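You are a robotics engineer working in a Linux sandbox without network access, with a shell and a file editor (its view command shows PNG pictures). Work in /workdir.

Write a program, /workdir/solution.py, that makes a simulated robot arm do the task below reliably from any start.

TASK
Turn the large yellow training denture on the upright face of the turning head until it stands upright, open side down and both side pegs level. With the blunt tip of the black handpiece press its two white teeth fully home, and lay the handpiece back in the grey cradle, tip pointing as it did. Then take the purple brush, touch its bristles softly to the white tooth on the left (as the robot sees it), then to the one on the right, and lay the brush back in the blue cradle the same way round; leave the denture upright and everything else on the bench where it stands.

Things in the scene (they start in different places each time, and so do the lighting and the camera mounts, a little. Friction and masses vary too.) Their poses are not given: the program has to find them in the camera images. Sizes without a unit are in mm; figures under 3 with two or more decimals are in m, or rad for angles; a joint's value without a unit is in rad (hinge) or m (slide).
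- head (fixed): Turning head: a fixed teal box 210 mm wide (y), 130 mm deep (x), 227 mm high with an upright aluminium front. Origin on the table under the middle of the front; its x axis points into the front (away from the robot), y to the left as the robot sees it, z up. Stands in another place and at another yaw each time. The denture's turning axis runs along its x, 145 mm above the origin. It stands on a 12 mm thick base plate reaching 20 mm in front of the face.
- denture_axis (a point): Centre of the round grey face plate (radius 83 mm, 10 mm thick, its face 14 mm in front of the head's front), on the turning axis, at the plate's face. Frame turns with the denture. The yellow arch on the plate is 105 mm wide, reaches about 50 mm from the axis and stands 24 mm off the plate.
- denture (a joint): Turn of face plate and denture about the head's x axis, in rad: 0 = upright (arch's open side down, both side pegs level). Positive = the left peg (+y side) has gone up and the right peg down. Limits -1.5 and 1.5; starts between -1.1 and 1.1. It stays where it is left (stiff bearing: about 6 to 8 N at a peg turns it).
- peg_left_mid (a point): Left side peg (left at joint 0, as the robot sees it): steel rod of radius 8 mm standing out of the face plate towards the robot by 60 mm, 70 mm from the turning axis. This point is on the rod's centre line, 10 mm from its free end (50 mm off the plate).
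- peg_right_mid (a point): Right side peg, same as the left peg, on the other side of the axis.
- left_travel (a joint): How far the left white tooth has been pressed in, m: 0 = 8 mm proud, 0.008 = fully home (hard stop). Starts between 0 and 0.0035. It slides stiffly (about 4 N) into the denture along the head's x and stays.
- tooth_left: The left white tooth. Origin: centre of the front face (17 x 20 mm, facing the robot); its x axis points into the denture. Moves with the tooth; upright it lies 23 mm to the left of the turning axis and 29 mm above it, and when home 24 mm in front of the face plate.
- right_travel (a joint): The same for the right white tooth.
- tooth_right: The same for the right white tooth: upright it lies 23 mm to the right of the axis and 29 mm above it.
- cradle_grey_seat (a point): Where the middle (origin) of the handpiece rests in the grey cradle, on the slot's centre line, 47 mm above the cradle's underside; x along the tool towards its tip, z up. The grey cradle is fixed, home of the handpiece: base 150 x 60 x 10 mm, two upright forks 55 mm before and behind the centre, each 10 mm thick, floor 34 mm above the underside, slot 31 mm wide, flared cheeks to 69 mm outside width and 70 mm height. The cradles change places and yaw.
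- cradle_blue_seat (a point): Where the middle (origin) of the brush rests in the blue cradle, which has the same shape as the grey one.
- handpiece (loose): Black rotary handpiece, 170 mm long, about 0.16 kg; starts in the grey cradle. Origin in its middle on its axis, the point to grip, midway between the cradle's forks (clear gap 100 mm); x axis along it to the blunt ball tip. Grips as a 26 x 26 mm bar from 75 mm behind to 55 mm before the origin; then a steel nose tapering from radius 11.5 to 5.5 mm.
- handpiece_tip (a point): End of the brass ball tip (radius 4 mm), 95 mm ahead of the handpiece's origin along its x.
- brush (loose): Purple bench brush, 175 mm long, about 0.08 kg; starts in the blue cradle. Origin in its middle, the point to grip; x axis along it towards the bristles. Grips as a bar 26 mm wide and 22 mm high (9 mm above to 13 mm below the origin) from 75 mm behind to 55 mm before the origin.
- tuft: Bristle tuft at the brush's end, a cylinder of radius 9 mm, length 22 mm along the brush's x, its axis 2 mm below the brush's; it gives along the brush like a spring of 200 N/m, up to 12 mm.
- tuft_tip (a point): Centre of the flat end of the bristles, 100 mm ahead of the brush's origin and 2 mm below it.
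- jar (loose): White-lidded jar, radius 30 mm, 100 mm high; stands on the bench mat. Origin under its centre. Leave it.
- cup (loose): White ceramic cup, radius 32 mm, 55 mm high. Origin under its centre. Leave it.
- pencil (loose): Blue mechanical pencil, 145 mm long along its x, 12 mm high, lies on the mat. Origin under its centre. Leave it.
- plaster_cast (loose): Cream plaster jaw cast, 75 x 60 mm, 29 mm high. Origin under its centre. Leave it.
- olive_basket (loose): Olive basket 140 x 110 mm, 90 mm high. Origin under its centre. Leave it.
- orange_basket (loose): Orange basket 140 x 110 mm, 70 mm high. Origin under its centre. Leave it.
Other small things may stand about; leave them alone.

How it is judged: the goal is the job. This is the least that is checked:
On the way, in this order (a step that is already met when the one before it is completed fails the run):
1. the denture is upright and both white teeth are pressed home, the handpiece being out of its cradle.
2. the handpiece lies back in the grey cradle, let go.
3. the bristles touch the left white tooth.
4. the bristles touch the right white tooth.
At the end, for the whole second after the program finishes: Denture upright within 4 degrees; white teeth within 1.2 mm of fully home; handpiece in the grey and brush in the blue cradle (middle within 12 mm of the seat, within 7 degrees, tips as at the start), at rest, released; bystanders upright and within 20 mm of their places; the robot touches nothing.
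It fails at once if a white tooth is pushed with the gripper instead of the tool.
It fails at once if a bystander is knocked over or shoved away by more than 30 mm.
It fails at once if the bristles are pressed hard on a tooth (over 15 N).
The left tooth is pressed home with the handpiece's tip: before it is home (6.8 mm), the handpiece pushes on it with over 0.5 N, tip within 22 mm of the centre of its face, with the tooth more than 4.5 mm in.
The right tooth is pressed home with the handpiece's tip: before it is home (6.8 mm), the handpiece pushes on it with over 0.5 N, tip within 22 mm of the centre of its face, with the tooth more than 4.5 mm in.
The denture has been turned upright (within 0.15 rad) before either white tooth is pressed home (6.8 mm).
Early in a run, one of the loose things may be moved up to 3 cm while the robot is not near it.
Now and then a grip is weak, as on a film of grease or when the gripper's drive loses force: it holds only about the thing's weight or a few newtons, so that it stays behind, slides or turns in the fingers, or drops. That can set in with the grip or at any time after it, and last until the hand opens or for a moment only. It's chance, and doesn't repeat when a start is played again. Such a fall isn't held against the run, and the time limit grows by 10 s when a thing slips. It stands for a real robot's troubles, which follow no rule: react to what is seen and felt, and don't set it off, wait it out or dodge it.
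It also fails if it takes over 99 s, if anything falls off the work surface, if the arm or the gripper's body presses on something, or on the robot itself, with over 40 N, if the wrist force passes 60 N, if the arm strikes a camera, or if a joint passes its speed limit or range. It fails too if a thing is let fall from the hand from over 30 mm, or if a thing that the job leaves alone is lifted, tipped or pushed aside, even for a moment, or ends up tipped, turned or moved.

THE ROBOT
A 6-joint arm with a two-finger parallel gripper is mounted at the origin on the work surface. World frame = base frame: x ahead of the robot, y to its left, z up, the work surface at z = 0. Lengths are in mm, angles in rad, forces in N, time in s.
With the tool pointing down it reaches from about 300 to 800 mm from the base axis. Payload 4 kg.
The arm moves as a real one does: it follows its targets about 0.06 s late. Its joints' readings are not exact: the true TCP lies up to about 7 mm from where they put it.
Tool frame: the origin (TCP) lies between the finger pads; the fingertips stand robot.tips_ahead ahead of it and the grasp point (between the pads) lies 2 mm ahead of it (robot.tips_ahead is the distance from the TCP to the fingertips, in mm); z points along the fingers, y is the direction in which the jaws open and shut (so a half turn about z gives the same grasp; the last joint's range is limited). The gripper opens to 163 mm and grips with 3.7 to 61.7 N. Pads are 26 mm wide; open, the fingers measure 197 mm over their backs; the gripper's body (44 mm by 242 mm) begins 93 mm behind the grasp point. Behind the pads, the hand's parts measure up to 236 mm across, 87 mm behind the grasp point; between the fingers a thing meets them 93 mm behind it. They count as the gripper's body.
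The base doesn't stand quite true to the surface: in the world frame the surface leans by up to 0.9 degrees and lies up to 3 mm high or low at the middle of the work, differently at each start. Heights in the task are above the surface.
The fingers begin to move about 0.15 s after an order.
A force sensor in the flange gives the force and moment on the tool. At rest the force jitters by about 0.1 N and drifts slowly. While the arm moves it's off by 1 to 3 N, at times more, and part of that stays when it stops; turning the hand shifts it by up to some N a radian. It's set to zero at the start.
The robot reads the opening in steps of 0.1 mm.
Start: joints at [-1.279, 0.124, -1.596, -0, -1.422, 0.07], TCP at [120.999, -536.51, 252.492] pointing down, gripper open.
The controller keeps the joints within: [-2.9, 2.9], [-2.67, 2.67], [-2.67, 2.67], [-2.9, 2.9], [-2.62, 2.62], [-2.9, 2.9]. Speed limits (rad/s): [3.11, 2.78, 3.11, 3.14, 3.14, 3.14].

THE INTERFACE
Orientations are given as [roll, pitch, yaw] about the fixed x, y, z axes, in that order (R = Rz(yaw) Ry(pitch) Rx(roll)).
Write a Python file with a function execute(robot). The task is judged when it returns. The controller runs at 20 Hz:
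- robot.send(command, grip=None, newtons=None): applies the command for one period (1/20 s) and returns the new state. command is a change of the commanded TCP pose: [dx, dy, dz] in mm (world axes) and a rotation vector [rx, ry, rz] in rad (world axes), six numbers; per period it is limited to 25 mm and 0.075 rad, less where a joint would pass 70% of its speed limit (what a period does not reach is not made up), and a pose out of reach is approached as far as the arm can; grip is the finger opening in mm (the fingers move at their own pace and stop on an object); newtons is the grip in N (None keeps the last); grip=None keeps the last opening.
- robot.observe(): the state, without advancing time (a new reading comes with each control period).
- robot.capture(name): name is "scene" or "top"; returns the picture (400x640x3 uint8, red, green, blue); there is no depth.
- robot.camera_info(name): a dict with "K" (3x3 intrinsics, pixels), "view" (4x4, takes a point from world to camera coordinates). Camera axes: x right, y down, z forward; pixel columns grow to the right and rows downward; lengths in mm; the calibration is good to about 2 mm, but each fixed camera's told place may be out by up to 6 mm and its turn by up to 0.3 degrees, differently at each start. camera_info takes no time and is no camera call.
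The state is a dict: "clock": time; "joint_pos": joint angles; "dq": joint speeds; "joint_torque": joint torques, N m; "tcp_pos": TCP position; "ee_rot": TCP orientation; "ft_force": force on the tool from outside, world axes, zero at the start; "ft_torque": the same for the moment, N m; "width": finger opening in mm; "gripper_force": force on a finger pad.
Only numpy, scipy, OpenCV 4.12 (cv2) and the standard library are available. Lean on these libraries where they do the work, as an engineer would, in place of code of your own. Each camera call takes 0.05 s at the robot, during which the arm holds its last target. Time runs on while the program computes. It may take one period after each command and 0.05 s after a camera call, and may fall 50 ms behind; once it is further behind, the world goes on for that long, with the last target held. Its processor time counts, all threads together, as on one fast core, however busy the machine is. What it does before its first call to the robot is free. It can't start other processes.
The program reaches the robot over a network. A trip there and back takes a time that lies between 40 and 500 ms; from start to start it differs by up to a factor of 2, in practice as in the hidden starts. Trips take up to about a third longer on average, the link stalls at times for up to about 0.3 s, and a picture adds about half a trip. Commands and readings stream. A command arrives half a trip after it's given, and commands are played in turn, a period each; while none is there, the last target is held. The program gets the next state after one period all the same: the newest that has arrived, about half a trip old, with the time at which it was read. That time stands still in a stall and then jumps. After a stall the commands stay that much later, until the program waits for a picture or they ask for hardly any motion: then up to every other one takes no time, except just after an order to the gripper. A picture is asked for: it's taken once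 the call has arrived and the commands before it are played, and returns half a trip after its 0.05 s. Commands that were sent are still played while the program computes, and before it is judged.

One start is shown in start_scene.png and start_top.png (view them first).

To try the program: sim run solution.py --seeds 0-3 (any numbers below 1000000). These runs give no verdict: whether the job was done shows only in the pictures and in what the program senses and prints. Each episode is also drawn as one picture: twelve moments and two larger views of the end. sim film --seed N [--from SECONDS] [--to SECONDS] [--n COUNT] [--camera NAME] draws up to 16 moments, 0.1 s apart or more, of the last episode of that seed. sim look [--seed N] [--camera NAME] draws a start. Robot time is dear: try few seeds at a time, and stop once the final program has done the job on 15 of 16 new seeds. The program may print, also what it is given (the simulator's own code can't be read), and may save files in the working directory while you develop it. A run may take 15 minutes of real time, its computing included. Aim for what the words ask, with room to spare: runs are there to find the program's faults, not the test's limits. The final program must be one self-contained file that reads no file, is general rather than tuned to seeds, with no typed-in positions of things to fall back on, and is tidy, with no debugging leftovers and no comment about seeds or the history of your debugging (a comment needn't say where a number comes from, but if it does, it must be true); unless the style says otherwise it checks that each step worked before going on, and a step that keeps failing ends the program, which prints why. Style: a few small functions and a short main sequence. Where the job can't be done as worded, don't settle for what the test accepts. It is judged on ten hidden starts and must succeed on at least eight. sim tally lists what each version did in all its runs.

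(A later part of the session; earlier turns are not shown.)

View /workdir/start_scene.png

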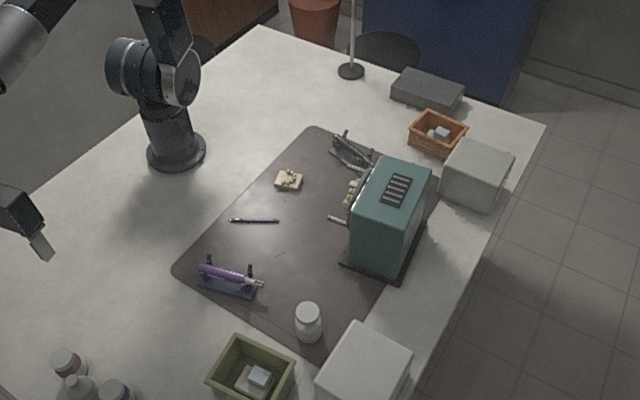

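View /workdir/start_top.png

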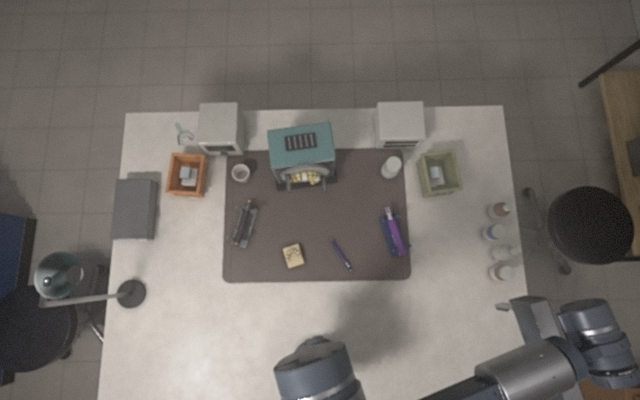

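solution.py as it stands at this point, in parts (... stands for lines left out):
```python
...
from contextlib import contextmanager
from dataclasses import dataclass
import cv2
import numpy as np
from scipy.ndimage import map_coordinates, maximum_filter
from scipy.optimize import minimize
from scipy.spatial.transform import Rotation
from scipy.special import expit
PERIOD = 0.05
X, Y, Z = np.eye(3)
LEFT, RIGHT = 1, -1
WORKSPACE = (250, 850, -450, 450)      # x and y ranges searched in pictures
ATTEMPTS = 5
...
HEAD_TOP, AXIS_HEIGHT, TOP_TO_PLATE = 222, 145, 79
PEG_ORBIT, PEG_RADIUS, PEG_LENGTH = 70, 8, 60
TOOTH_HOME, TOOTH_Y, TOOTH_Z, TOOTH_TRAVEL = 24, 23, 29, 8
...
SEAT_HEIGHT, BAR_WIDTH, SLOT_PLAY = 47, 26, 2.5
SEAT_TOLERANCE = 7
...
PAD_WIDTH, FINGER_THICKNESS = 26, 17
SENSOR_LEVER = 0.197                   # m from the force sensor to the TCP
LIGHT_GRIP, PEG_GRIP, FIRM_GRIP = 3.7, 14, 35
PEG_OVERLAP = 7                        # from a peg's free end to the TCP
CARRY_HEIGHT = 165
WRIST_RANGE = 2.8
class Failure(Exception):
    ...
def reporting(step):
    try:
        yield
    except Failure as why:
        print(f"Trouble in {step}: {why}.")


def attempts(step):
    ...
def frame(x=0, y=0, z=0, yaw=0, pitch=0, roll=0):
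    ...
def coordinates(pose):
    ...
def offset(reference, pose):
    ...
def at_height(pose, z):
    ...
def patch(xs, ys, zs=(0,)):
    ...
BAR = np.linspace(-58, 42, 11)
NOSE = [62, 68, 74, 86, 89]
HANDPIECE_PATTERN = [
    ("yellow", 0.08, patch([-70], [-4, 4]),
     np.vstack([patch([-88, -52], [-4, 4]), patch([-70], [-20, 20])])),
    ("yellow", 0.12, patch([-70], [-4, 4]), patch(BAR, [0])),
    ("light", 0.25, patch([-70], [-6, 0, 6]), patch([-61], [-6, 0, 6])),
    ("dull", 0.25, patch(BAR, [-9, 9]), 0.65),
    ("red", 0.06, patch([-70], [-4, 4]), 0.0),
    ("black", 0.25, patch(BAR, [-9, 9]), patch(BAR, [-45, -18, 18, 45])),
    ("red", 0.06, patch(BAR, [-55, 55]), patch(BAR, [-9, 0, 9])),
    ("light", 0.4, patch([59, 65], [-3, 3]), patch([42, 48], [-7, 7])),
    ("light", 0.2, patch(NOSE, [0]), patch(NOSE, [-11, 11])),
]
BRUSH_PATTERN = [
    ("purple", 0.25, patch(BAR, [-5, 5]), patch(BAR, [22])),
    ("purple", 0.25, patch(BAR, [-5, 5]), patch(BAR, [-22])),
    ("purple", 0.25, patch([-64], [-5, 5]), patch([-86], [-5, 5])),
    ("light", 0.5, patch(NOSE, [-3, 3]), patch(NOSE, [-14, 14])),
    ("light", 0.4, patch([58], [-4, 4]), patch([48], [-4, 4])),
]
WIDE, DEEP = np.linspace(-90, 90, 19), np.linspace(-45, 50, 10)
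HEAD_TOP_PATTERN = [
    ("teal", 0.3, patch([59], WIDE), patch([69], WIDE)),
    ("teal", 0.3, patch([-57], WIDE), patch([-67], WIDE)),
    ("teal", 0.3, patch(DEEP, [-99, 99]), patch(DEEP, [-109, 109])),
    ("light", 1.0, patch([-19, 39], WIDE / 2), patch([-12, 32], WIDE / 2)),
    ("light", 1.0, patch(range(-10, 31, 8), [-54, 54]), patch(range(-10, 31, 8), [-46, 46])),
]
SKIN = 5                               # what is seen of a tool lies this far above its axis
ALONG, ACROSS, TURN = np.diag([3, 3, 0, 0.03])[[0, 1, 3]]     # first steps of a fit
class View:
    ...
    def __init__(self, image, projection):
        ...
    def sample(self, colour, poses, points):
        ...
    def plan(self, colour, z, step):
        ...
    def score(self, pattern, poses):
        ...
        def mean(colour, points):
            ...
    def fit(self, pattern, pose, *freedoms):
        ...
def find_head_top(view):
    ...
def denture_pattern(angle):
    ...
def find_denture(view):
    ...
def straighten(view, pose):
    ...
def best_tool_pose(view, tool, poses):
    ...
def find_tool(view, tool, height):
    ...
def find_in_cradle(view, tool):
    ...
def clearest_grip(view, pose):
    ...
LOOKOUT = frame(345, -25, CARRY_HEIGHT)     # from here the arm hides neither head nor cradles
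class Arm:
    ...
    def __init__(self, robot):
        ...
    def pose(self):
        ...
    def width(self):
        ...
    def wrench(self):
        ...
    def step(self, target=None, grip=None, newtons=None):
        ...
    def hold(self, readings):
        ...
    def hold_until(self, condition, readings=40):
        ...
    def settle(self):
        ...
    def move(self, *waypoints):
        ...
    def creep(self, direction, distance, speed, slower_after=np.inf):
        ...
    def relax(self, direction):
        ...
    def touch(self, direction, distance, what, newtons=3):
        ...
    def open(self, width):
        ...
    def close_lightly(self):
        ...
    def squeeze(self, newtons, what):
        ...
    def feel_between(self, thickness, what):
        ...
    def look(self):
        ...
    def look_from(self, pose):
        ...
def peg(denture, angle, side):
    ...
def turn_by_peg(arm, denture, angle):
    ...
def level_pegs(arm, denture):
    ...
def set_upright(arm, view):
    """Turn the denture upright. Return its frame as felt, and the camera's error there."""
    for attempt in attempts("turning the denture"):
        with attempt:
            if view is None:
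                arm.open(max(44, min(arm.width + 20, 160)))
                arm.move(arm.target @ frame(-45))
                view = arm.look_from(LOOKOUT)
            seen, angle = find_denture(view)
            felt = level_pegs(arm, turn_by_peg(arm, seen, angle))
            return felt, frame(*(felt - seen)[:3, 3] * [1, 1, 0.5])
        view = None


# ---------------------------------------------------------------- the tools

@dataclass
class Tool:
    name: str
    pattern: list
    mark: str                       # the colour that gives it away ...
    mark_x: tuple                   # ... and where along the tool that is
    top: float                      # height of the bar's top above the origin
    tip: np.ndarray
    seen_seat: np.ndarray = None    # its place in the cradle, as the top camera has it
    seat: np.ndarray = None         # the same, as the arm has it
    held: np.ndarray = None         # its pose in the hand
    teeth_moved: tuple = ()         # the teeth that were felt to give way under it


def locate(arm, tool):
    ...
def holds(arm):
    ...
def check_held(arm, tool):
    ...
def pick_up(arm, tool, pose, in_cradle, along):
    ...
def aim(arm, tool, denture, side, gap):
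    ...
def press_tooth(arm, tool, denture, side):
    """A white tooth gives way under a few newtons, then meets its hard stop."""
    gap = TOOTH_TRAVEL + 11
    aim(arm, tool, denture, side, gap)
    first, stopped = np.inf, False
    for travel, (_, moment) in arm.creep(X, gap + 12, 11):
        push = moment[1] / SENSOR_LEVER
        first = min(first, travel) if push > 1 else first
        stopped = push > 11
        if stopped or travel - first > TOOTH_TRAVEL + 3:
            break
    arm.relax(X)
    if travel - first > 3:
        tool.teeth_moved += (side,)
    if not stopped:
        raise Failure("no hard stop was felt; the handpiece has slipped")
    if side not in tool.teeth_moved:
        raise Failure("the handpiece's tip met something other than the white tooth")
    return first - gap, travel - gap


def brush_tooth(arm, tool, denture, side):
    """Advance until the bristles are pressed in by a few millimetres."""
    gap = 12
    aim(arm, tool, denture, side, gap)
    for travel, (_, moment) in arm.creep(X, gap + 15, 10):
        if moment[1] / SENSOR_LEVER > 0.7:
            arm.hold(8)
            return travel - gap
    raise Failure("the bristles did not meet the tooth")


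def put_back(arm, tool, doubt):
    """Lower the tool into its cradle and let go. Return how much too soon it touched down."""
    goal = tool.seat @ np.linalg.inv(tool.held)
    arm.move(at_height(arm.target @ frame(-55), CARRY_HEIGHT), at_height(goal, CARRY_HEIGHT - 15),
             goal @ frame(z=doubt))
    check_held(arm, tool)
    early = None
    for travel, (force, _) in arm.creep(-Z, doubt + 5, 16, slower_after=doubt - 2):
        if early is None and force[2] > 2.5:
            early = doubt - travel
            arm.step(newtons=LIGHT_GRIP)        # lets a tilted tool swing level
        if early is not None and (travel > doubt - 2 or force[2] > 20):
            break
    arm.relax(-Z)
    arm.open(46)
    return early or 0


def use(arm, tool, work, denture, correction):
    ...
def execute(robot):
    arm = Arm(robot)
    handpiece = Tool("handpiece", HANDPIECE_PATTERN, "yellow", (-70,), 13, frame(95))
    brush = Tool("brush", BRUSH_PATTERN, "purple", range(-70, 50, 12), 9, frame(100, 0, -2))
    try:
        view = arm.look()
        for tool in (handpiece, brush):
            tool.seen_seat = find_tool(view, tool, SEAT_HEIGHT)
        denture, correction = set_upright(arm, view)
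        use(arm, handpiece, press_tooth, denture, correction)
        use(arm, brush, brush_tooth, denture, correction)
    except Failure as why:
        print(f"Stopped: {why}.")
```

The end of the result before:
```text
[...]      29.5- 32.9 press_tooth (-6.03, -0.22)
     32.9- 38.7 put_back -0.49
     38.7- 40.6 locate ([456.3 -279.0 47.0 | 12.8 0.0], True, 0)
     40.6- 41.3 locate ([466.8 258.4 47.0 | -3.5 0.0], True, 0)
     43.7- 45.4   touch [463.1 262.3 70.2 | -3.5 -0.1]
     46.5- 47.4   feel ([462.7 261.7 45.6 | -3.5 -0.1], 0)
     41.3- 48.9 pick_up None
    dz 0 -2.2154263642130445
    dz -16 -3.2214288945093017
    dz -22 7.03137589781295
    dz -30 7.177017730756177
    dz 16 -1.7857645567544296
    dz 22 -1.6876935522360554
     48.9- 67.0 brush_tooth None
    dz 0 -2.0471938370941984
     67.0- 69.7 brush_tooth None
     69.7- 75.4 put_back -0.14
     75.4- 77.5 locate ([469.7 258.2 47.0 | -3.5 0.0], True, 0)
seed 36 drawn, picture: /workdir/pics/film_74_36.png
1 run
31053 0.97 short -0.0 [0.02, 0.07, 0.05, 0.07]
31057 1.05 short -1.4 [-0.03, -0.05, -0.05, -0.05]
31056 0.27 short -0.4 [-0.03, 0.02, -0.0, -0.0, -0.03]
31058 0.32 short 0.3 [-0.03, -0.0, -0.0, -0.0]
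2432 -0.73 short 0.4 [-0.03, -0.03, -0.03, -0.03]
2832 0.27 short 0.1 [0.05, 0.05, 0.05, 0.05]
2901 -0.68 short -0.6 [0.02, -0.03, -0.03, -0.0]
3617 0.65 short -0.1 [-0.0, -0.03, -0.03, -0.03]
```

```bash
cd /workdir; python3 - <<'E'
s=open('solution.py').read()
def R(a,b):
    global s
    assert a in s,a
    s=s.replace(a,b)
def between(a,b,new):
    global s
    i=s.index(a);j=s.index(b,i);s=s[:i]+new+s[j:]
between("def brush_tooth","def put_back",'''def brush_tooth(arm, tool, denture, side):
    """Press the bristles in by a few millimetres. Beside the tooth they would meet it deeper."""
    gap = 12
    aim(arm, tool, denture, side, gap)
    for travel, (_, moment) in arm.creep(X, gap + 12, 10):
        if moment[1] / SENSOR_LEVER > 0.7:
            break
    else:
        raise Failure("the bristles did not meet the tooth")
    arm.hold(8)
    if travel - gap > tool.deepest:
        tool.deepest = travel - gap + 2         # found again with a fresh grip, it is the tooth
        raise Failure("the bristles went deeper than the tooth; the brush may have slipped")


''')
R("Beside the tooth they would meet it deeper.","Beside the tooth they would go deeper.")
R("    return first - gap, travel - gap\n","")
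R("""    teeth_moved: tuple = ()         # the teeth that were felt to give way under it
""","""    teeth_moved: tuple = ()         # the teeth that were felt to give way under it
    deepest: float = 6              # how far past a tooth's face its tip may seem to get
""")
between('    """Lower the tool into','    goal =','    """Lower the tool into its cradle, slowly for the last `doubt` mm, and let go."""\n')
between("    early = None","def use",'''    touched = False
    for travel, (force, _) in arm.creep(-Z, doubt + 5, 16, slower_after=doubt - 2):
        if not touched and force[2] > 2.5:
            touched = True
            arm.step(newtons=LIGHT_GRIP)        # lets a tilted tool swing level
        if touched and (travel > doubt - 2 or force[2] > 20):
            break
    arm.relax(-Z)
    arm.open(46)


''')
R("""    except Failure as why:
        print(f"Stopped: {why}.")
""","""    except Failure as why:
        print(f"Stopped: {why}.")
    else:
        print("Done: denture upright, teeth home and brushed, tools in their cradles.")
""")
open('solution.py','w').write(s)
E
cat solution.py; awk 'length>100' solution.py
```

```text
"""Turn the denture upright, press its white teeth home, then brush them.

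The cameras place things to about a centimetre; the rest is found by touch.
Poses are 4x4 matrices (mm, rad). The hand's pose has its origin at the TCP,
x along a held tool, y along the jaws' travel and z up the fingers.
"""
from contextlib import contextmanager
from dataclasses import dataclass

import cv2
import numpy as np
from scipy.ndimage import map_coordinates, maximum_filter
from scipy.optimize import minimize
from scipy.spatial.transform import Rotation
from scipy.special import expit

PERIOD = 0.05
X, Y, Z = np.eye(3)
LEFT, RIGHT = 1, -1
WORKSPACE = (250, 850, -450, 450)      # x and y ranges searched in pictures
ATTEMPTS = 5

# Head and denture. The denture's frame is at the centre of the face plate.
HEAD_TOP, AXIS_HEIGHT, TOP_TO_PLATE = 222, 145, 79
PEG_ORBIT, PEG_RADIUS, PEG_LENGTH = 70, 8, 60
TOOTH_HOME, TOOTH_Y, TOOTH_Z, TOOTH_TRAVEL = 24, 23, 29, 8

# Tools and cradles.
SEAT_HEIGHT, BAR_WIDTH, SLOT_PLAY = 47, 26, 2.5
SEAT_TOLERANCE = 7

# Hand.
PAD_WIDTH, FINGER_THICKNESS = 26, 17
SENSOR_LEVER = 0.197                   # m from the force sensor to the TCP
LIGHT_GRIP, PEG_GRIP, FIRM_GRIP = 3.7, 14, 35
PEG_OVERLAP = 7                        # from a peg's free end to the TCP
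CARRY_HEIGHT = 165
WRIST_RANGE = 2.8


class Failure(Exception):
    """A step did not work."""


@contextmanager
def reporting(step):
    try:
        yield
    except Failure as why:
        print(f"Trouble in {step}: {why}.")


def attempts(step):
    """Contexts for repeated tries at a step, each of which survives a Failure."""
    for _ in range(ATTEMPTS):
        yield reporting(step)
    raise Failure(f"{step} keeps failing")


def frame(x=0, y=0, z=0, yaw=0, pitch=0, roll=0):
    pose = np.eye(4)
    pose[:3, :3] = Rotation.from_euler("xyz", [roll, pitch, yaw]).as_matrix()
    pose[:3, 3] = x, y, z
    return pose


def coordinates(pose):
    """The inverse of frame(): x, y, z, yaw, pitch, roll."""
    return np.r_[pose[:3, 3], Rotation.from_matrix(pose[:3, :3]).as_euler("xyz")[::-1]]


def offset(reference, pose):
    """Coordinates of a pose in a reference frame."""
    return coordinates(np.linalg.inv(reference) @ pose)


def at_height(pose, z):
    return frame(z=z - pose[2, 3]) @ pose


# ---------------------------------------------------------------- vision

def patch(xs, ys, zs=(0,)):
    return np.stack(np.meshgrid(xs, ys, zs), -1).reshape(-1, 3).astype(float)


# A pattern is a list of contrasts on a thing, in its own frame:
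# (colour, usual difference, points with more of it, points with less or a level).
BAR = np.linspace(-58, 42, 11)
NOSE = [62, 68, 74, 86, 89]
HANDPIECE_PATTERN = [
    ("yellow", 0.08, patch([-70], [-4, 4]),
     np.vstack([patch([-88, -52], [-4, 4]), patch([-70], [-20, 20])])),
    ("yellow", 0.12, patch([-70], [-4, 4]), patch(BAR, [0])),
    ("light", 0.25, patch([-70], [-6, 0, 6]), patch([-61], [-6, 0, 6])),
    ("dull", 0.25, patch(BAR, [-9, 9]), 0.65),
    ("red", 0.06, patch([-70], [-4, 4]), 0.0),
    ("black", 0.25, patch(BAR, [-9, 9]), patch(BAR, [-45, -18, 18, 45])),
    ("red", 0.06, patch(BAR, [-55, 55]), patch(BAR, [-9, 0, 9])),
    ("light", 0.4, patch([59, 65], [-3, 3]), patch([42, 48], [-7, 7])),
    ("light", 0.2, patch(NOSE, [0]), patch(NOSE, [-11, 11])),
]
BRUSH_PATTERN = [
    ("purple", 0.25, patch(BAR, [-5, 5]), patch(BAR, [22])),
    ("purple", 0.25, patch(BAR, [-5, 5]), patch(BAR, [-22])),
    ("purple", 0.25, patch([-64], [-5, 5]), patch([-86], [-5, 5])),
    ("light", 0.5, patch(NOSE, [-3, 3]), patch(NOSE, [-14, 14])),
    ("light", 0.4, patch([58], [-4, 4]), patch([48], [-4, 4])),
]
WIDE, DEEP = np.linspace(-90, 90, 19), np.linspace(-45, 50, 10)
HEAD_TOP_PATTERN = [
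    ("teal", 0.3, patch([59], WIDE), patch([69], WIDE)),
    ("teal", 0.3, patch([-57], WIDE), patch([-67], WIDE)),
    ("teal", 0.3, patch(DEEP, [-99, 99]), patch(DEEP, [-109, 109])),
    ("light", 1.0, patch([-19, 39], WIDE / 2), patch([-12, 32], WIDE / 2)),
    ("light", 1.0, patch(range(-10, 31, 8), [-54, 54]), patch(range(-10, 31, 8), [-46, 46])),
]
SKIN = 5                               # what is seen of a tool lies this far above its axis
ALONG, ACROSS, TURN = np.diag([3, 3, 0, 0.03])[[0, 1, 3]]     # first steps of a fit


class View:
    """A picture as colour maps that can be sampled at points in the world."""

    def __init__(self, image, projection):
        self.projection = projection
        logs = np.log(cv2.GaussianBlur(image, (0, 0), 0.6) + 10)
        bench = logs[logs[..., 1] > np.percentile(logs[..., 1], 80)]      # taken as white
        r, g, b = rgb = np.moveaxis(logs - np.median(bench, 0), 2, 0)
        light, colourful = rgb.mean(0), np.ptp(rgb, axis=0)
        self.maps = dict(light=light, shade=np.minimum(light, -0.35), black=-light - 2 * colourful,
                         dull=expit((0.13 - colourful) / 0.02) * expit((-0.4 - light) / 0.08),
                         red=r - (g + b) / 2, yellow=(r + g) / 2 - b,
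                         purple=(r + b) / 2 - g, teal=np.minimum(g, b) - r)

    def sample(self, colour, poses, points):
        matrix = self.projection @ poses
        u, v, w = np.moveaxis(matrix[..., :3] @ points.T + matrix[..., 3:], -2, 0)
        return map_coordinates(self.maps[colour], [v / w, u / w], order=1, mode="nearest")

    def plan(self, colour, z, step):
        """A map of the workspace at one height, and the point under each cell."""
        xs, ys = np.arange(*WORKSPACE[:2], step), np.arange(*WORKSPACE[2:], step)
        points = patch(xs, ys, [z])
        shape = len(ys), len(xs)
        return self.sample(colour, np.eye(4), points).reshape(shape), points.reshape(*shape, 3)

    def score(self, pattern, poses):
        """How well a pattern shows at each pose: 0 not at all, about 0.8 as usual."""
        def mean(colour, points):
            return points if np.isscalar(points) else self.sample(colour, poses, points).mean(-1)

        contrasts = [(mean(colour, more) - mean(colour, less)) / usual
                     for colour, usual, more, less in pattern]
        return np.mean(1 - np.exp(-1.5 * np.maximum(contrasts, -1)), 0)

    def fit(self, pattern, pose, *freedoms):
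        """The best pose near a given one, and its score."""
        n = len(freedoms)
        simplex = np.vstack([np.zeros(n), np.eye(n)])
        best = minimize(lambda p: -self.score(pattern, pose @ frame(*p @ freedoms)), simplex[0],
                        method="Nelder-Mead",
                        options=dict(initial_simplex=simplex, xatol=0.05, fatol=1e-3))
        return pose @ frame(*best.x @ freedoms), -best.fun


def find_head_top(view):
    teal, points = view.plan("teal", HEAD_TOP, 2)
    teal = cv2.GaussianBlur(teal, (0, 0), 1)
    mask = teal > cv2.blur(teal, (15, 15)).max() / 2
    count, labels, stats, _ = cv2.connectedComponentsWithStats(mask.astype(np.uint8))
    if count > 1:
        top = points[labels == 1 + stats[1:, cv2.CC_STAT_AREA].argmax()]
        centre, size, angle = cv2.minAreaRect(top[:, :2].astype(np.float32))
        if 100 < min(size) < 160 and 180 < max(size) < 240:
            pose = frame(*centre, HEAD_TOP, np.radians((angle + 45) % 90 - 45))
            return view.fit(HEAD_TOP_PATTERN, pose, ALONG, ACROSS, TURN)[0]
    raise Failure("the head is not to be seen")


def denture_pattern(angle):
    """Bright pegs, and white teeth among yellow ones, at one turn of the denture."""
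    turn = frame(roll=angle)[:3, :3].T
    white = patch([-18, -24], [-TOOTH_Y, TOOTH_Y], [TOOTH_Z + 4]) @ turn
    yellow = np.vstack([patch([-14, -20], [-7, 7], [41]), patch([-14, -20], [-38, 38], [15])]) @ turn
    pattern = [("yellow", 0.3, yellow, white), ("light", 0.5, white, yellow)]
    shaft = np.linspace(-56, -34, 6)
    for _, y, z in patch([0], [PEG_ORBIT, -PEG_ORBIT]) @ turn:
        pattern += [("light", 0.6, patch(shaft, [y], [z]), patch(shaft, [y - 11, y + 11], [z])),
                    ("light", 0.6, patch([-56], [y], [z]), patch([-66], [y], [z]))]
    return pattern


def find_denture(view):
    """The upright denture's frame, and how far the denture is turned from it."""
    plate = find_head_top(view) @ frame(-TOP_TO_PLATE, 0, AXIS_HEIGHT - HEAD_TOP)
    poses = np.array([plate @ frame(*shift) for shift in patch(range(-4, 7, 2), range(-5, 6))])
    angles = np.arange(-1.3, 1.3, 0.025)
    scores = np.array([view.score(denture_pattern(angle), poses) for angle in angles])
    i, j = np.unravel_index(scores.argmax(), scores.shape)
    return poses[j], angles[i]


def straighten(view, pose):
    """Turn a tool's pose until the edges along the tool and its cradle are sharpest."""
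    poses = np.array([pose @ frame(yaw=yaw) for yaw in np.arange(-0.22, 0.22, 0.004)])
    xs, ys = np.arange(-60, 46, 4), np.arange(-36, 37, 1.5)
    sharpness = 0
    for colour, weight in (("shade", 1), ("purple", 6)):
        profiles = view.sample(colour, poses, patch(xs, ys)).reshape(-1, len(ys), len(xs)).mean(2)
        sharpness += weight * np.square(np.diff(profiles)).sum(1)
    return poses[sharpness.argmax()]


def best_tool_pose(view, tool, poses):
    """Refine the best of some groups of trial poses. Return the pose and its score."""
    scores = view.score(tool.pattern, poses)
    fits = [view.fit(tool.pattern, poses[i, scores[i].argmax()], ALONG, ACROSS, TURN)
            for i in np.argsort(-scores.max(1))[:3]]
    pose = straighten(view, max(fits, key=lambda fit: fit[1])[0])
    poses = np.array([pose @ frame(y=y) for y in range(-16, 17, 2)])
    pose, score = view.fit(tool.pattern, poses[view.score(tool.pattern, poses).argmax()], ALONG, ACROSS)
    return pose @ frame(z=-SKIN), score


def find_tool(view, tool, height):
    """Search the workspace for a tool whose axis lies at the given height."""
    plan, points = view.plan(tool.mark, height + SKIN, 3)
    blobs = cv2.GaussianBlur(plan, (0, 0), 1.5) - cv2.GaussianBlur(plan, (0, 0), 5)
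    plain = cv2.GaussianBlur(view.plan("yellow", height, 3)[0], (0, 0), 8) < 0.2
    peaks = plain & (blobs == maximum_filter(blobs, 5))
    spots = points[peaks][np.argsort(-blobs[peaks])[:30 // len(tool.mark_x)]]
    turns = np.array([frame(yaw=yaw) for yaw in np.arange(-np.pi, np.pi, 0.05)])
    turns = np.concatenate([turns @ frame(-x) for x in tool.mark_x])
    pose, score = best_tool_pose(view, tool, np.array([frame(*p) for p in spots])[:, None] @ turns)
    if score < 0.45:
        raise Failure(f"the {tool.name} is not to be seen")
    return pose


def find_in_cradle(view, tool):
    """The tool's pose if it lies along its cradle, otherwise None."""
    trials = [tool.seen_seat @ frame(*shift) for shift in patch(range(-39, 40, 3), [-3, 0, 3], [SKIN])]
    pose, score = best_tool_pose(view, tool, np.array([trials]))
    x, y, _, yaw, _, _ = offset(tool.seen_seat, pose)
    if score > 0.52 and abs(y) < 7 and abs(yaw) < 0.09:
        return tool.seen_seat @ frame(x)
    return None


def clearest_grip(view, pose):
    """How far along a fallen tool the fingers have most bare mat to stand on."""
    xs = np.arange(-28, 29, 7)
    poses = np.array([pose @ frame(x) for x in xs])
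    footprint = patch(range(-18, 19, 4), [-46, -38, -30, -23, 23, 30, 38, 46])
    clutter = 0.0005 * np.abs(xs)
    for colour in ("yellow", "red"):
        values = view.sample(colour, poses, footprint)
        clutter += np.abs(values - np.median(values)).max(1)
    return xs[clutter.argmin()]


# ---------------------------------------------------------------- the arm

LOOKOUT = frame(345, -25, CARRY_HEIGHT)     # from here the arm hides neither head nor cradles


class Arm:
    """Smooth moves, moves until contact, the jaws and the cameras."""

    def __init__(self, robot):
        self.robot = robot
        self.tips = robot.tips_ahead
        self.state = robot.observe()
        self.target = self.park = self.pose
        self.zero = self.wrench

    @property
    def pose(self):
        return frame(*self.state["tcp_pos"], *self.state["ee_rot"][::-1]) @ frame(roll=np.pi)

    @property
    def width(self):
        return self.state["width"]

    @property
    def wrench(self):
        """Force and moment at the sensor, in the hand's axes."""
        return np.array([self.state["ft_force"], self.state["ft_torque"]]) @ self.target[:3, :3]

    def step(self, target=None, grip=None, newtons=None):
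        target = self.target if target is None else target
        turn = Rotation.from_matrix(target[:3, :3] @ self.target[:3, :3].T).as_rotvec()
        shift = (target - self.target)[:3, 3]
        shift *= 24.5 / max(24.5, np.linalg.norm(shift))
        self.state = self.robot.send(np.r_[shift, turn], grip, newtons)
        self.target = frame(*self.target[:3, 3] + shift - target[:3, 3]) @ target

    def hold(self, readings):
        """Stay for a number of fresh readings; return their mean wrench."""
        wrenches = []
        while len(wrenches) < readings:
            clock = self.state["clock"]
            self.step()
            if self.state["clock"] > clock:
                wrenches.append(self.wrench)
        return np.mean(wrenches, 0)

    def hold_until(self, condition, readings=40):
        for _ in range(readings):
            self.hold(1)
            if condition():
                return True
        return False

    def settle(self):
        """Wait until the arm has played its commands and come to rest."""
        if not self.hold_until(lambda: np.linalg.norm((self.pose - self.target)[:3, 3]) < 3
                               and np.abs(self.state["dq"]).max() < 0.02):
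            raise Failure("the arm does not reach its target")

    def move(self, *waypoints):
        """Minimum-jerk legs through the waypoints, overlapping at the corners."""
        stops = np.array([coordinates(pose) for pose in (self.target, *waypoints)])
        legs = np.diff(stops, axis=0)
        lengths = np.linalg.norm(legs[:, :3], axis=1)
        times = np.maximum.reduce([lengths / 250, np.sqrt(lengths / 140),
                                   1.4 * np.abs(legs[:, 3:]).sum(1) + PERIOD])
        starts = np.r_[0, np.cumsum(times[:-1] - 0.4 * np.minimum(times[:-1], times[1:]))]
        zero = self.state["ft_force"]
        for t in np.arange(PERIOD, starts[-1] + times[-1] + PERIOD, PERIOD):
            s = np.clip((t - starts) / times, 0, 1)
            self.step(frame(*stops[0] + (s ** 3 * (10 - 15 * s + 6 * s * s)) @ legs))
            if np.linalg.norm(self.state["ft_force"] - zero) > 22:
                self.step(frame(*(self.pose - self.target)[:3, 3]) @ self.target)
                self.hold(8)
                raise Failure("the hand ran into something")

    def creep(self, direction, distance, speed, slower_after=np.inf):
        """Go slowly along a hand axis, yielding the travel and the change of wrench.

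        The target never gets far ahead of the arm, which bounds the force of a
        contact however late the readings are.
        """
        self.settle()
        self.zero, start = self.hold(3), self.target
        max_lead = 5 - abs(direction[2])            # the arm is stiffest along z
        for _ in range(int((3 * distance / speed + 2) / PERIOD)):
            stride = speed * PERIOD
            if offset(start, self.target)[:3] @ direction > slower_after:
                stride /= 2.5
            if offset(self.pose, self.target)[:3] @ direction > max_lead:
                stride = 0
            self.step(self.target @ frame(*direction * stride))
            travel = offset(start, self.pose)[:3] @ direction
            yield travel, self.wrench - self.zero
            if travel > distance:
                return

    def relax(self, direction):
        """End a contact: take the target back to just short of where the arm is."""
        lead = offset(self.pose, self.target)[:3] @ direction
        self.step(self.target @ frame(*-direction * (lead + 1.5)))
        self.hold(4)
        self.hold_until(lambda: (self.zero - self.wrench)[0] @ direction < 10, 20)

    def touch(self, direction, distance, what, newtons=3):
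        """Creep until something resists; return the hand's pose there."""
        for _, (force, _) in self.creep(direction, distance, 13):
            if -force @ direction > newtons:
                pose = self.pose
                self.relax(direction)
                return pose
        raise Failure(f"the fingers missed {what}")

    def open(self, width):
        self.step(grip=width, newtons=LIGHT_GRIP)
        self.hold_until(lambda: self.width > width - 4)

    def close_lightly(self):
        self.step(grip=0, newtons=LIGHT_GRIP)
        self.hold_until(lambda: self.state["gripper_force"] > 1 or self.width < 4)
        self.hold(2)

    def squeeze(self, newtons, what):
        """Grip a thing, and start afresh if the fingers fall short of their force."""
        for attempt in attempts(f"gripping {what}"):
            with attempt:
                self.close_lightly()
                self.step(newtons=newtons)
                if self.hold_until(lambda: self.state["gripper_force"] > 0.7 * newtons, 14):
                    return
                self.open(40)
                raise Failure("the grip is weak")

    def feel_between(self, thickness, what):
        """Close lightly on a thing. Return its middle, and the side it pushes the hand to."""
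        self.settle()
        zero, opening = self.hold(2), self.width
        self.close_lightly()
        push = (self.hold(2) - zero)[1, 0] / SENSOR_LEVER
        side = np.sign(push) if abs(push) > 2 else 0
        if self.width < thickness - 6 or (not side and self.width > thickness + 6):
            self.open(opening)
            raise Failure(f"what is between the fingers is not {what}")
        return self.pose @ frame(y=side * (self.width - thickness) / 2), side

    def look(self):
        info = self.robot.camera_info("top")
        image = np.mean([self.robot.capture("top") for _ in range(3)], 0, np.float32)
        return View(image, info["K"] @ info["view"][:3])

    def look_from(self, pose):
        """Rise, take the hand to a pose out of the camera's way, and look."""
        self.move(at_height(self.target, max(CARRY_HEIGHT, self.target[2, 3])), pose)
        return self.look()


# ---------------------------------------------------------------- the denture

def peg(denture, angle, side):
    """Where the hand holds a peg, well clear of the teeth."""
    return denture @ frame(PEG_OVERLAP - PEG_LENGTH, side * PEG_ORBIT * np.cos(angle),
                           side * PEG_ORBIT * np.sin(angle))


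def turn_by_peg(arm, denture, angle):
    """Lead the higher peg down to about level; return the denture's frame, x and y as felt."""
    side = LEFT if angle > 0 else RIGHT
    reach = PEG_OVERLAP + PAD_WIDTH / 2
    before = peg(denture, angle, side) @ frame(-reach - 18, 0, -3)
    arm.step(grip=0)
    arm.move(at_height(before @ frame(-25), arm.park[2, 3]), before)
    contact = arm.touch(X, 34, "the peg's end")
    denture = denture @ frame(offset(peg(denture, angle, side), contact)[0] + reach)

    arm.open(64)
    arm.move(peg(denture, angle, side) @ frame(z=-2))
    middle, _ = arm.feel_between(2 * PEG_RADIUS, "the peg")
    denture = denture @ frame(y=offset(peg(denture, angle, side), middle)[1])
    if abs(angle) > 0.15:
        arm.move(peg(denture, angle, side) @ frame(z=-2))
        arm.hold(4)
        arm.squeeze(PEG_GRIP, "the peg")
        for share in (1 + np.cos(np.linspace(0, np.pi, int(30 * abs(angle)) + 10))) / 2:
            arm.step(peg(denture, angle * share, side) @ frame(z=-2))
        arm.hold(4)
        arm.open(36)
        middle, _ = arm.feel_between(2 * PEG_RADIUS, "the peg")
        shortfall = offset(peg(denture, 0, side), middle)[1]
        if abs(shortfall) > 7:
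            raise Failure("the peg did not follow the fingers")
        denture = denture @ frame(y=shortfall)
    arm.open(44)
    return denture


def level_pegs(arm, denture):
    """Press on both pegs at once, which levels them; return the denture's frame, z as felt."""
    on_pegs = denture @ frame(PEG_OVERLAP - PEG_LENGTH, 0, PEG_RADIUS + arm.tips)
    arm.step(grip=2 * PEG_ORBIT - FINGER_THICKNESS)
    arm.move(at_height(arm.target, on_pegs[2, 3] + 34), on_pegs @ frame(z=34), on_pegs @ frame(z=13))
    arm.step(newtons=FIRM_GRIP)
    level = False
    for _, (force, moment) in arm.creep(-Z, 32, 14):
        one_sided = abs(moment[0] - force[1] * SENSOR_LEVER) / (PEG_ORBIT / 1000)
        level = force[2] > 18 and one_sided < 0.6 * force[2]
        if level or force[2] > 35:
            break
    denture = denture @ frame(z=offset(on_pegs, arm.pose)[2])
    arm.relax(-Z)
    arm.move(arm.target @ frame(z=15), arm.target @ frame(-50, 0, 20))
    if not level:
        raise Failure("the pegs did not come level")
    return denture


def set_upright(arm, view):
    """Turn the denture upright. Return its frame as felt, and the camera's error there."""
    for attempt in attempts("turning the denture"):
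        with attempt:
            if view is None:
                arm.open(max(44, min(arm.width + 20, 160)))
                arm.move(arm.target @ frame(-45))
                view = arm.look_from(LOOKOUT)
            seen, angle = find_denture(view)
            felt = level_pegs(arm, turn_by_peg(arm, seen, angle))
            return felt, frame(*(felt - seen)[:3, 3] * [1, 1, 0.5])
        view = None


# ---------------------------------------------------------------- the tools

@dataclass
class Tool:
    name: str
    pattern: list
    mark: str                       # the colour that gives it away ...
    mark_x: tuple                   # ... and where along the tool that is
    top: float                      # height of the bar's top above the origin
    tip: np.ndarray
    seen_seat: np.ndarray = None    # its place in the cradle, as the top camera has it
    seat: np.ndarray = None         # the same, as the arm has it
    held: np.ndarray = None         # its pose in the hand
    teeth_moved: tuple = ()         # the teeth that were felt to give way under it
    deepest: float = 6              # how far past a tooth's face its tip may seem to get


def locate(arm, tool):
    """Look for a tool in its cradle, then elsewhere.

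    Return its pose, whether it is in the cradle, and where along it to grip.
    """
    for lookout in (LOOKOUT, arm.park):
        view = arm.look_from(lookout)
        pose = find_in_cradle(view, tool)
        if pose is not None:
            return pose, True, 0
    pose = find_tool(view, tool, BAR_WIDTH / 2)
    if np.all(np.abs(offset(tool.seen_seat, pose)[:2]) < (100, 40)):
        pose = find_tool(view, tool, SEAT_HEIGHT)
    return pose, False, clearest_grip(view, pose)


def holds(arm):
    return BAR_WIDTH - 7 < arm.width < BAR_WIDTH + 9


def check_held(arm, tool):
    if not holds(arm):
        raise Failure(f"the {tool.name} has left the fingers")


def pick_up(arm, tool, pose, in_cradle, along):
    """Feel for the tool's top and sides, grip it in the middle and lift it."""
    yaw, bearing = coordinates(pose)[3], np.arctan2(pose[1, 3], pose[0, 3])
    within_reach = np.clip(yaw, max(bearing, 0) - WRIST_RANGE, min(bearing, 0) + WRIST_RANGE)
    if abs(yaw - within_reach) > 0.45:
        raise Failure(f"the {tool.name} lies the wrong way round for the wrist")
    pose = pose @ frame(along, yaw=within_reach - yaw)

    doubt = 13 if in_cradle else 32
    on_top = pose @ frame(z=tool.top + arm.tips)
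    arm.step(grip=0, newtons=FIRM_GRIP)
    arm.move(at_height(on_top, CARRY_HEIGHT - 25), on_top @ frame(z=doubt))
    contact = arm.touch(-Z, 2 * doubt + 15, f"the {tool.name}")
    pose = pose @ frame(z=offset(on_top, contact)[2])

    grasp = frame(z=-2 if in_cradle else 3)     # on the bench the fingertips must stay clear of it
    arm.step(arm.target @ frame(z=2))
    arm.open(48)
    arm.move(pose @ grasp)
    middle, side = arm.feel_between(BAR_WIDTH, f"the {tool.name}")
    pose = pose @ frame(y=offset(pose, middle)[1] + in_cradle * side * SLOT_PLAY)
    if side:
        arm.open(arm.width + 12)
        arm.move(pose @ grasp)
        arm.settle()
    arm.squeeze(FIRM_GRIP, f"the {tool.name}")
    arm.hold(2)

    tool.held = frame(-along, 0, -offset(pose, arm.pose)[2])
    to_seat = offset(pose, tool.seat)[0]
    if in_cradle and abs(to_seat) < SEAT_TOLERANCE:
        tool.seat = pose @ frame(to_seat)
    arm.move(arm.target @ frame(z=35), at_height(arm.target, CARRY_HEIGHT))


def aim(arm, tool, denture, side, gap):
    """Bring the tool's tip to a gap before a white tooth's home position."""
    tooth = denture @ frame(-TOOTH_HOME - gap, side * TOOTH_Y, TOOTH_Z)
    goal = tooth @ np.linalg.inv(tool.held @ tool.tip)
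    check_held(arm, tool)
    ahead, aside, _, yaw, _, _ = offset(goal, arm.target)
    if abs(aside) > 60 or abs(yaw) > 0.02:
        arm.move(goal @ frame(-50), goal)
    else:
        arm.move(arm.target @ frame(-ahead - 4), goal)
    check_held(arm, tool)


def press_tooth(arm, tool, denture, side):
    """A white tooth gives way under a few newtons, then meets its hard stop."""
    gap = TOOTH_TRAVEL + 11
    aim(arm, tool, denture, side, gap)
    first, stopped = np.inf, False
    for travel, (_, moment) in arm.creep(X, gap + 12, 11):
        push = moment[1] / SENSOR_LEVER
        first = min(first, travel) if push > 1 else first
        stopped = push > 11
        if stopped or travel - first > TOOTH_TRAVEL + 3:
            break
    arm.relax(X)
    if travel - first > 3:
        tool.teeth_moved += (side,)
    if not stopped:
        raise Failure("no hard stop was felt; the handpiece has slipped")
    if side not in tool.teeth_moved:
        raise Failure("the handpiece's tip met something other than the white tooth")


def brush_tooth(arm, tool, denture, side):
    """Press the bristles in by a few millimetres. Beside the tooth they would go deeper."""
    gap = 12
    aim(arm, tool, denture, side, gap)
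    for travel, (_, moment) in arm.creep(X, gap + 12, 10):
        if moment[1] / SENSOR_LEVER > 0.7:
            break
    else:
        raise Failure("the bristles did not meet the tooth")
    arm.hold(8)
    if travel - gap > tool.deepest:
        tool.deepest = travel - gap + 2         # found again with a fresh grip, it is the tooth
        raise Failure("the bristles went deeper than the tooth; the brush may have slipped")


def put_back(arm, tool, doubt):
    """Lower the tool into its cradle, slowly for the last `doubt` mm, and let go."""
    goal = tool.seat @ np.linalg.inv(tool.held)
    arm.move(at_height(arm.target @ frame(-55), CARRY_HEIGHT), at_height(goal, CARRY_HEIGHT - 15),
             goal @ frame(z=doubt))
    check_held(arm, tool)
    touched = False
    for travel, (force, _) in arm.creep(-Z, doubt + 5, 16, slower_after=doubt - 2):
        if not touched and force[2] > 2.5:
            touched = True
            arm.step(newtons=LIGHT_GRIP)        # lets a tilted tool swing level
        if touched and (travel > doubt - 2 or force[2] > 20):
            break
    arm.relax(-Z)
    arm.open(46)


def use(arm, tool, work, denture, correction):
    """Work on both teeth with a tool and lay it back, taking it up again as often as needed."""
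    tool.seat = correction @ tool.seen_seat
    teeth = [LEFT, RIGHT]
    for attempt in attempts(f"the work with the {tool.name}"):
        with attempt:
            if holds(arm):
                put_back(arm, tool, 62)
            pose, in_cradle, along = locate(arm, tool)
            if not teeth and in_cradle and abs(offset(tool.seen_seat, pose)[0]) < SEAT_TOLERANCE:
                return
            pick_up(arm, tool, correction @ pose, in_cradle, along)
            while teeth:
                work(arm, tool, denture, teeth[0])
                teeth.pop(0)
            put_back(arm, tool, 28)


def execute(robot):
    arm = Arm(robot)
    handpiece = Tool("handpiece", HANDPIECE_PATTERN, "yellow", (-70,), 13, frame(95))
    brush = Tool("brush", BRUSH_PATTERN, "purple", range(-70, 50, 12), 9, frame(100, 0, -2))
    try:
        view = arm.look()
        for tool in (handpiece, brush):
            tool.seen_seat = find_tool(view, tool, SEAT_HEIGHT)
        denture, correction = set_upright(arm, view)
        use(arm, handpiece, press_tooth, denture, correction)
        use(arm, brush, brush_tooth, denture, correction)
    except Failure as why:
        print(f"Stopped: {why}.")
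    else:
        print("Done: denture upright, teeth home and brushed, tools in their cradles.")
    yellow = np.vstack([patch([-14, -20], [-7, 7], [41]), patch([-14, -20], [-38, 38], [15])]) @ turn
    pose, score = view.fit(tool.pattern, poses[view.score(tool.pattern, poses).argmax()], ALONG, ACROSS)
    trials = [tool.seen_seat @ frame(*shift) for shift in patch(range(-39, 40, 3), [-3, 0, 3], [SKIN])]
    arm.move(at_height(arm.target, on_pegs[2, 3] + 34), on_pegs @ frame(z=34), on_pegs @ frame(z=13))
```

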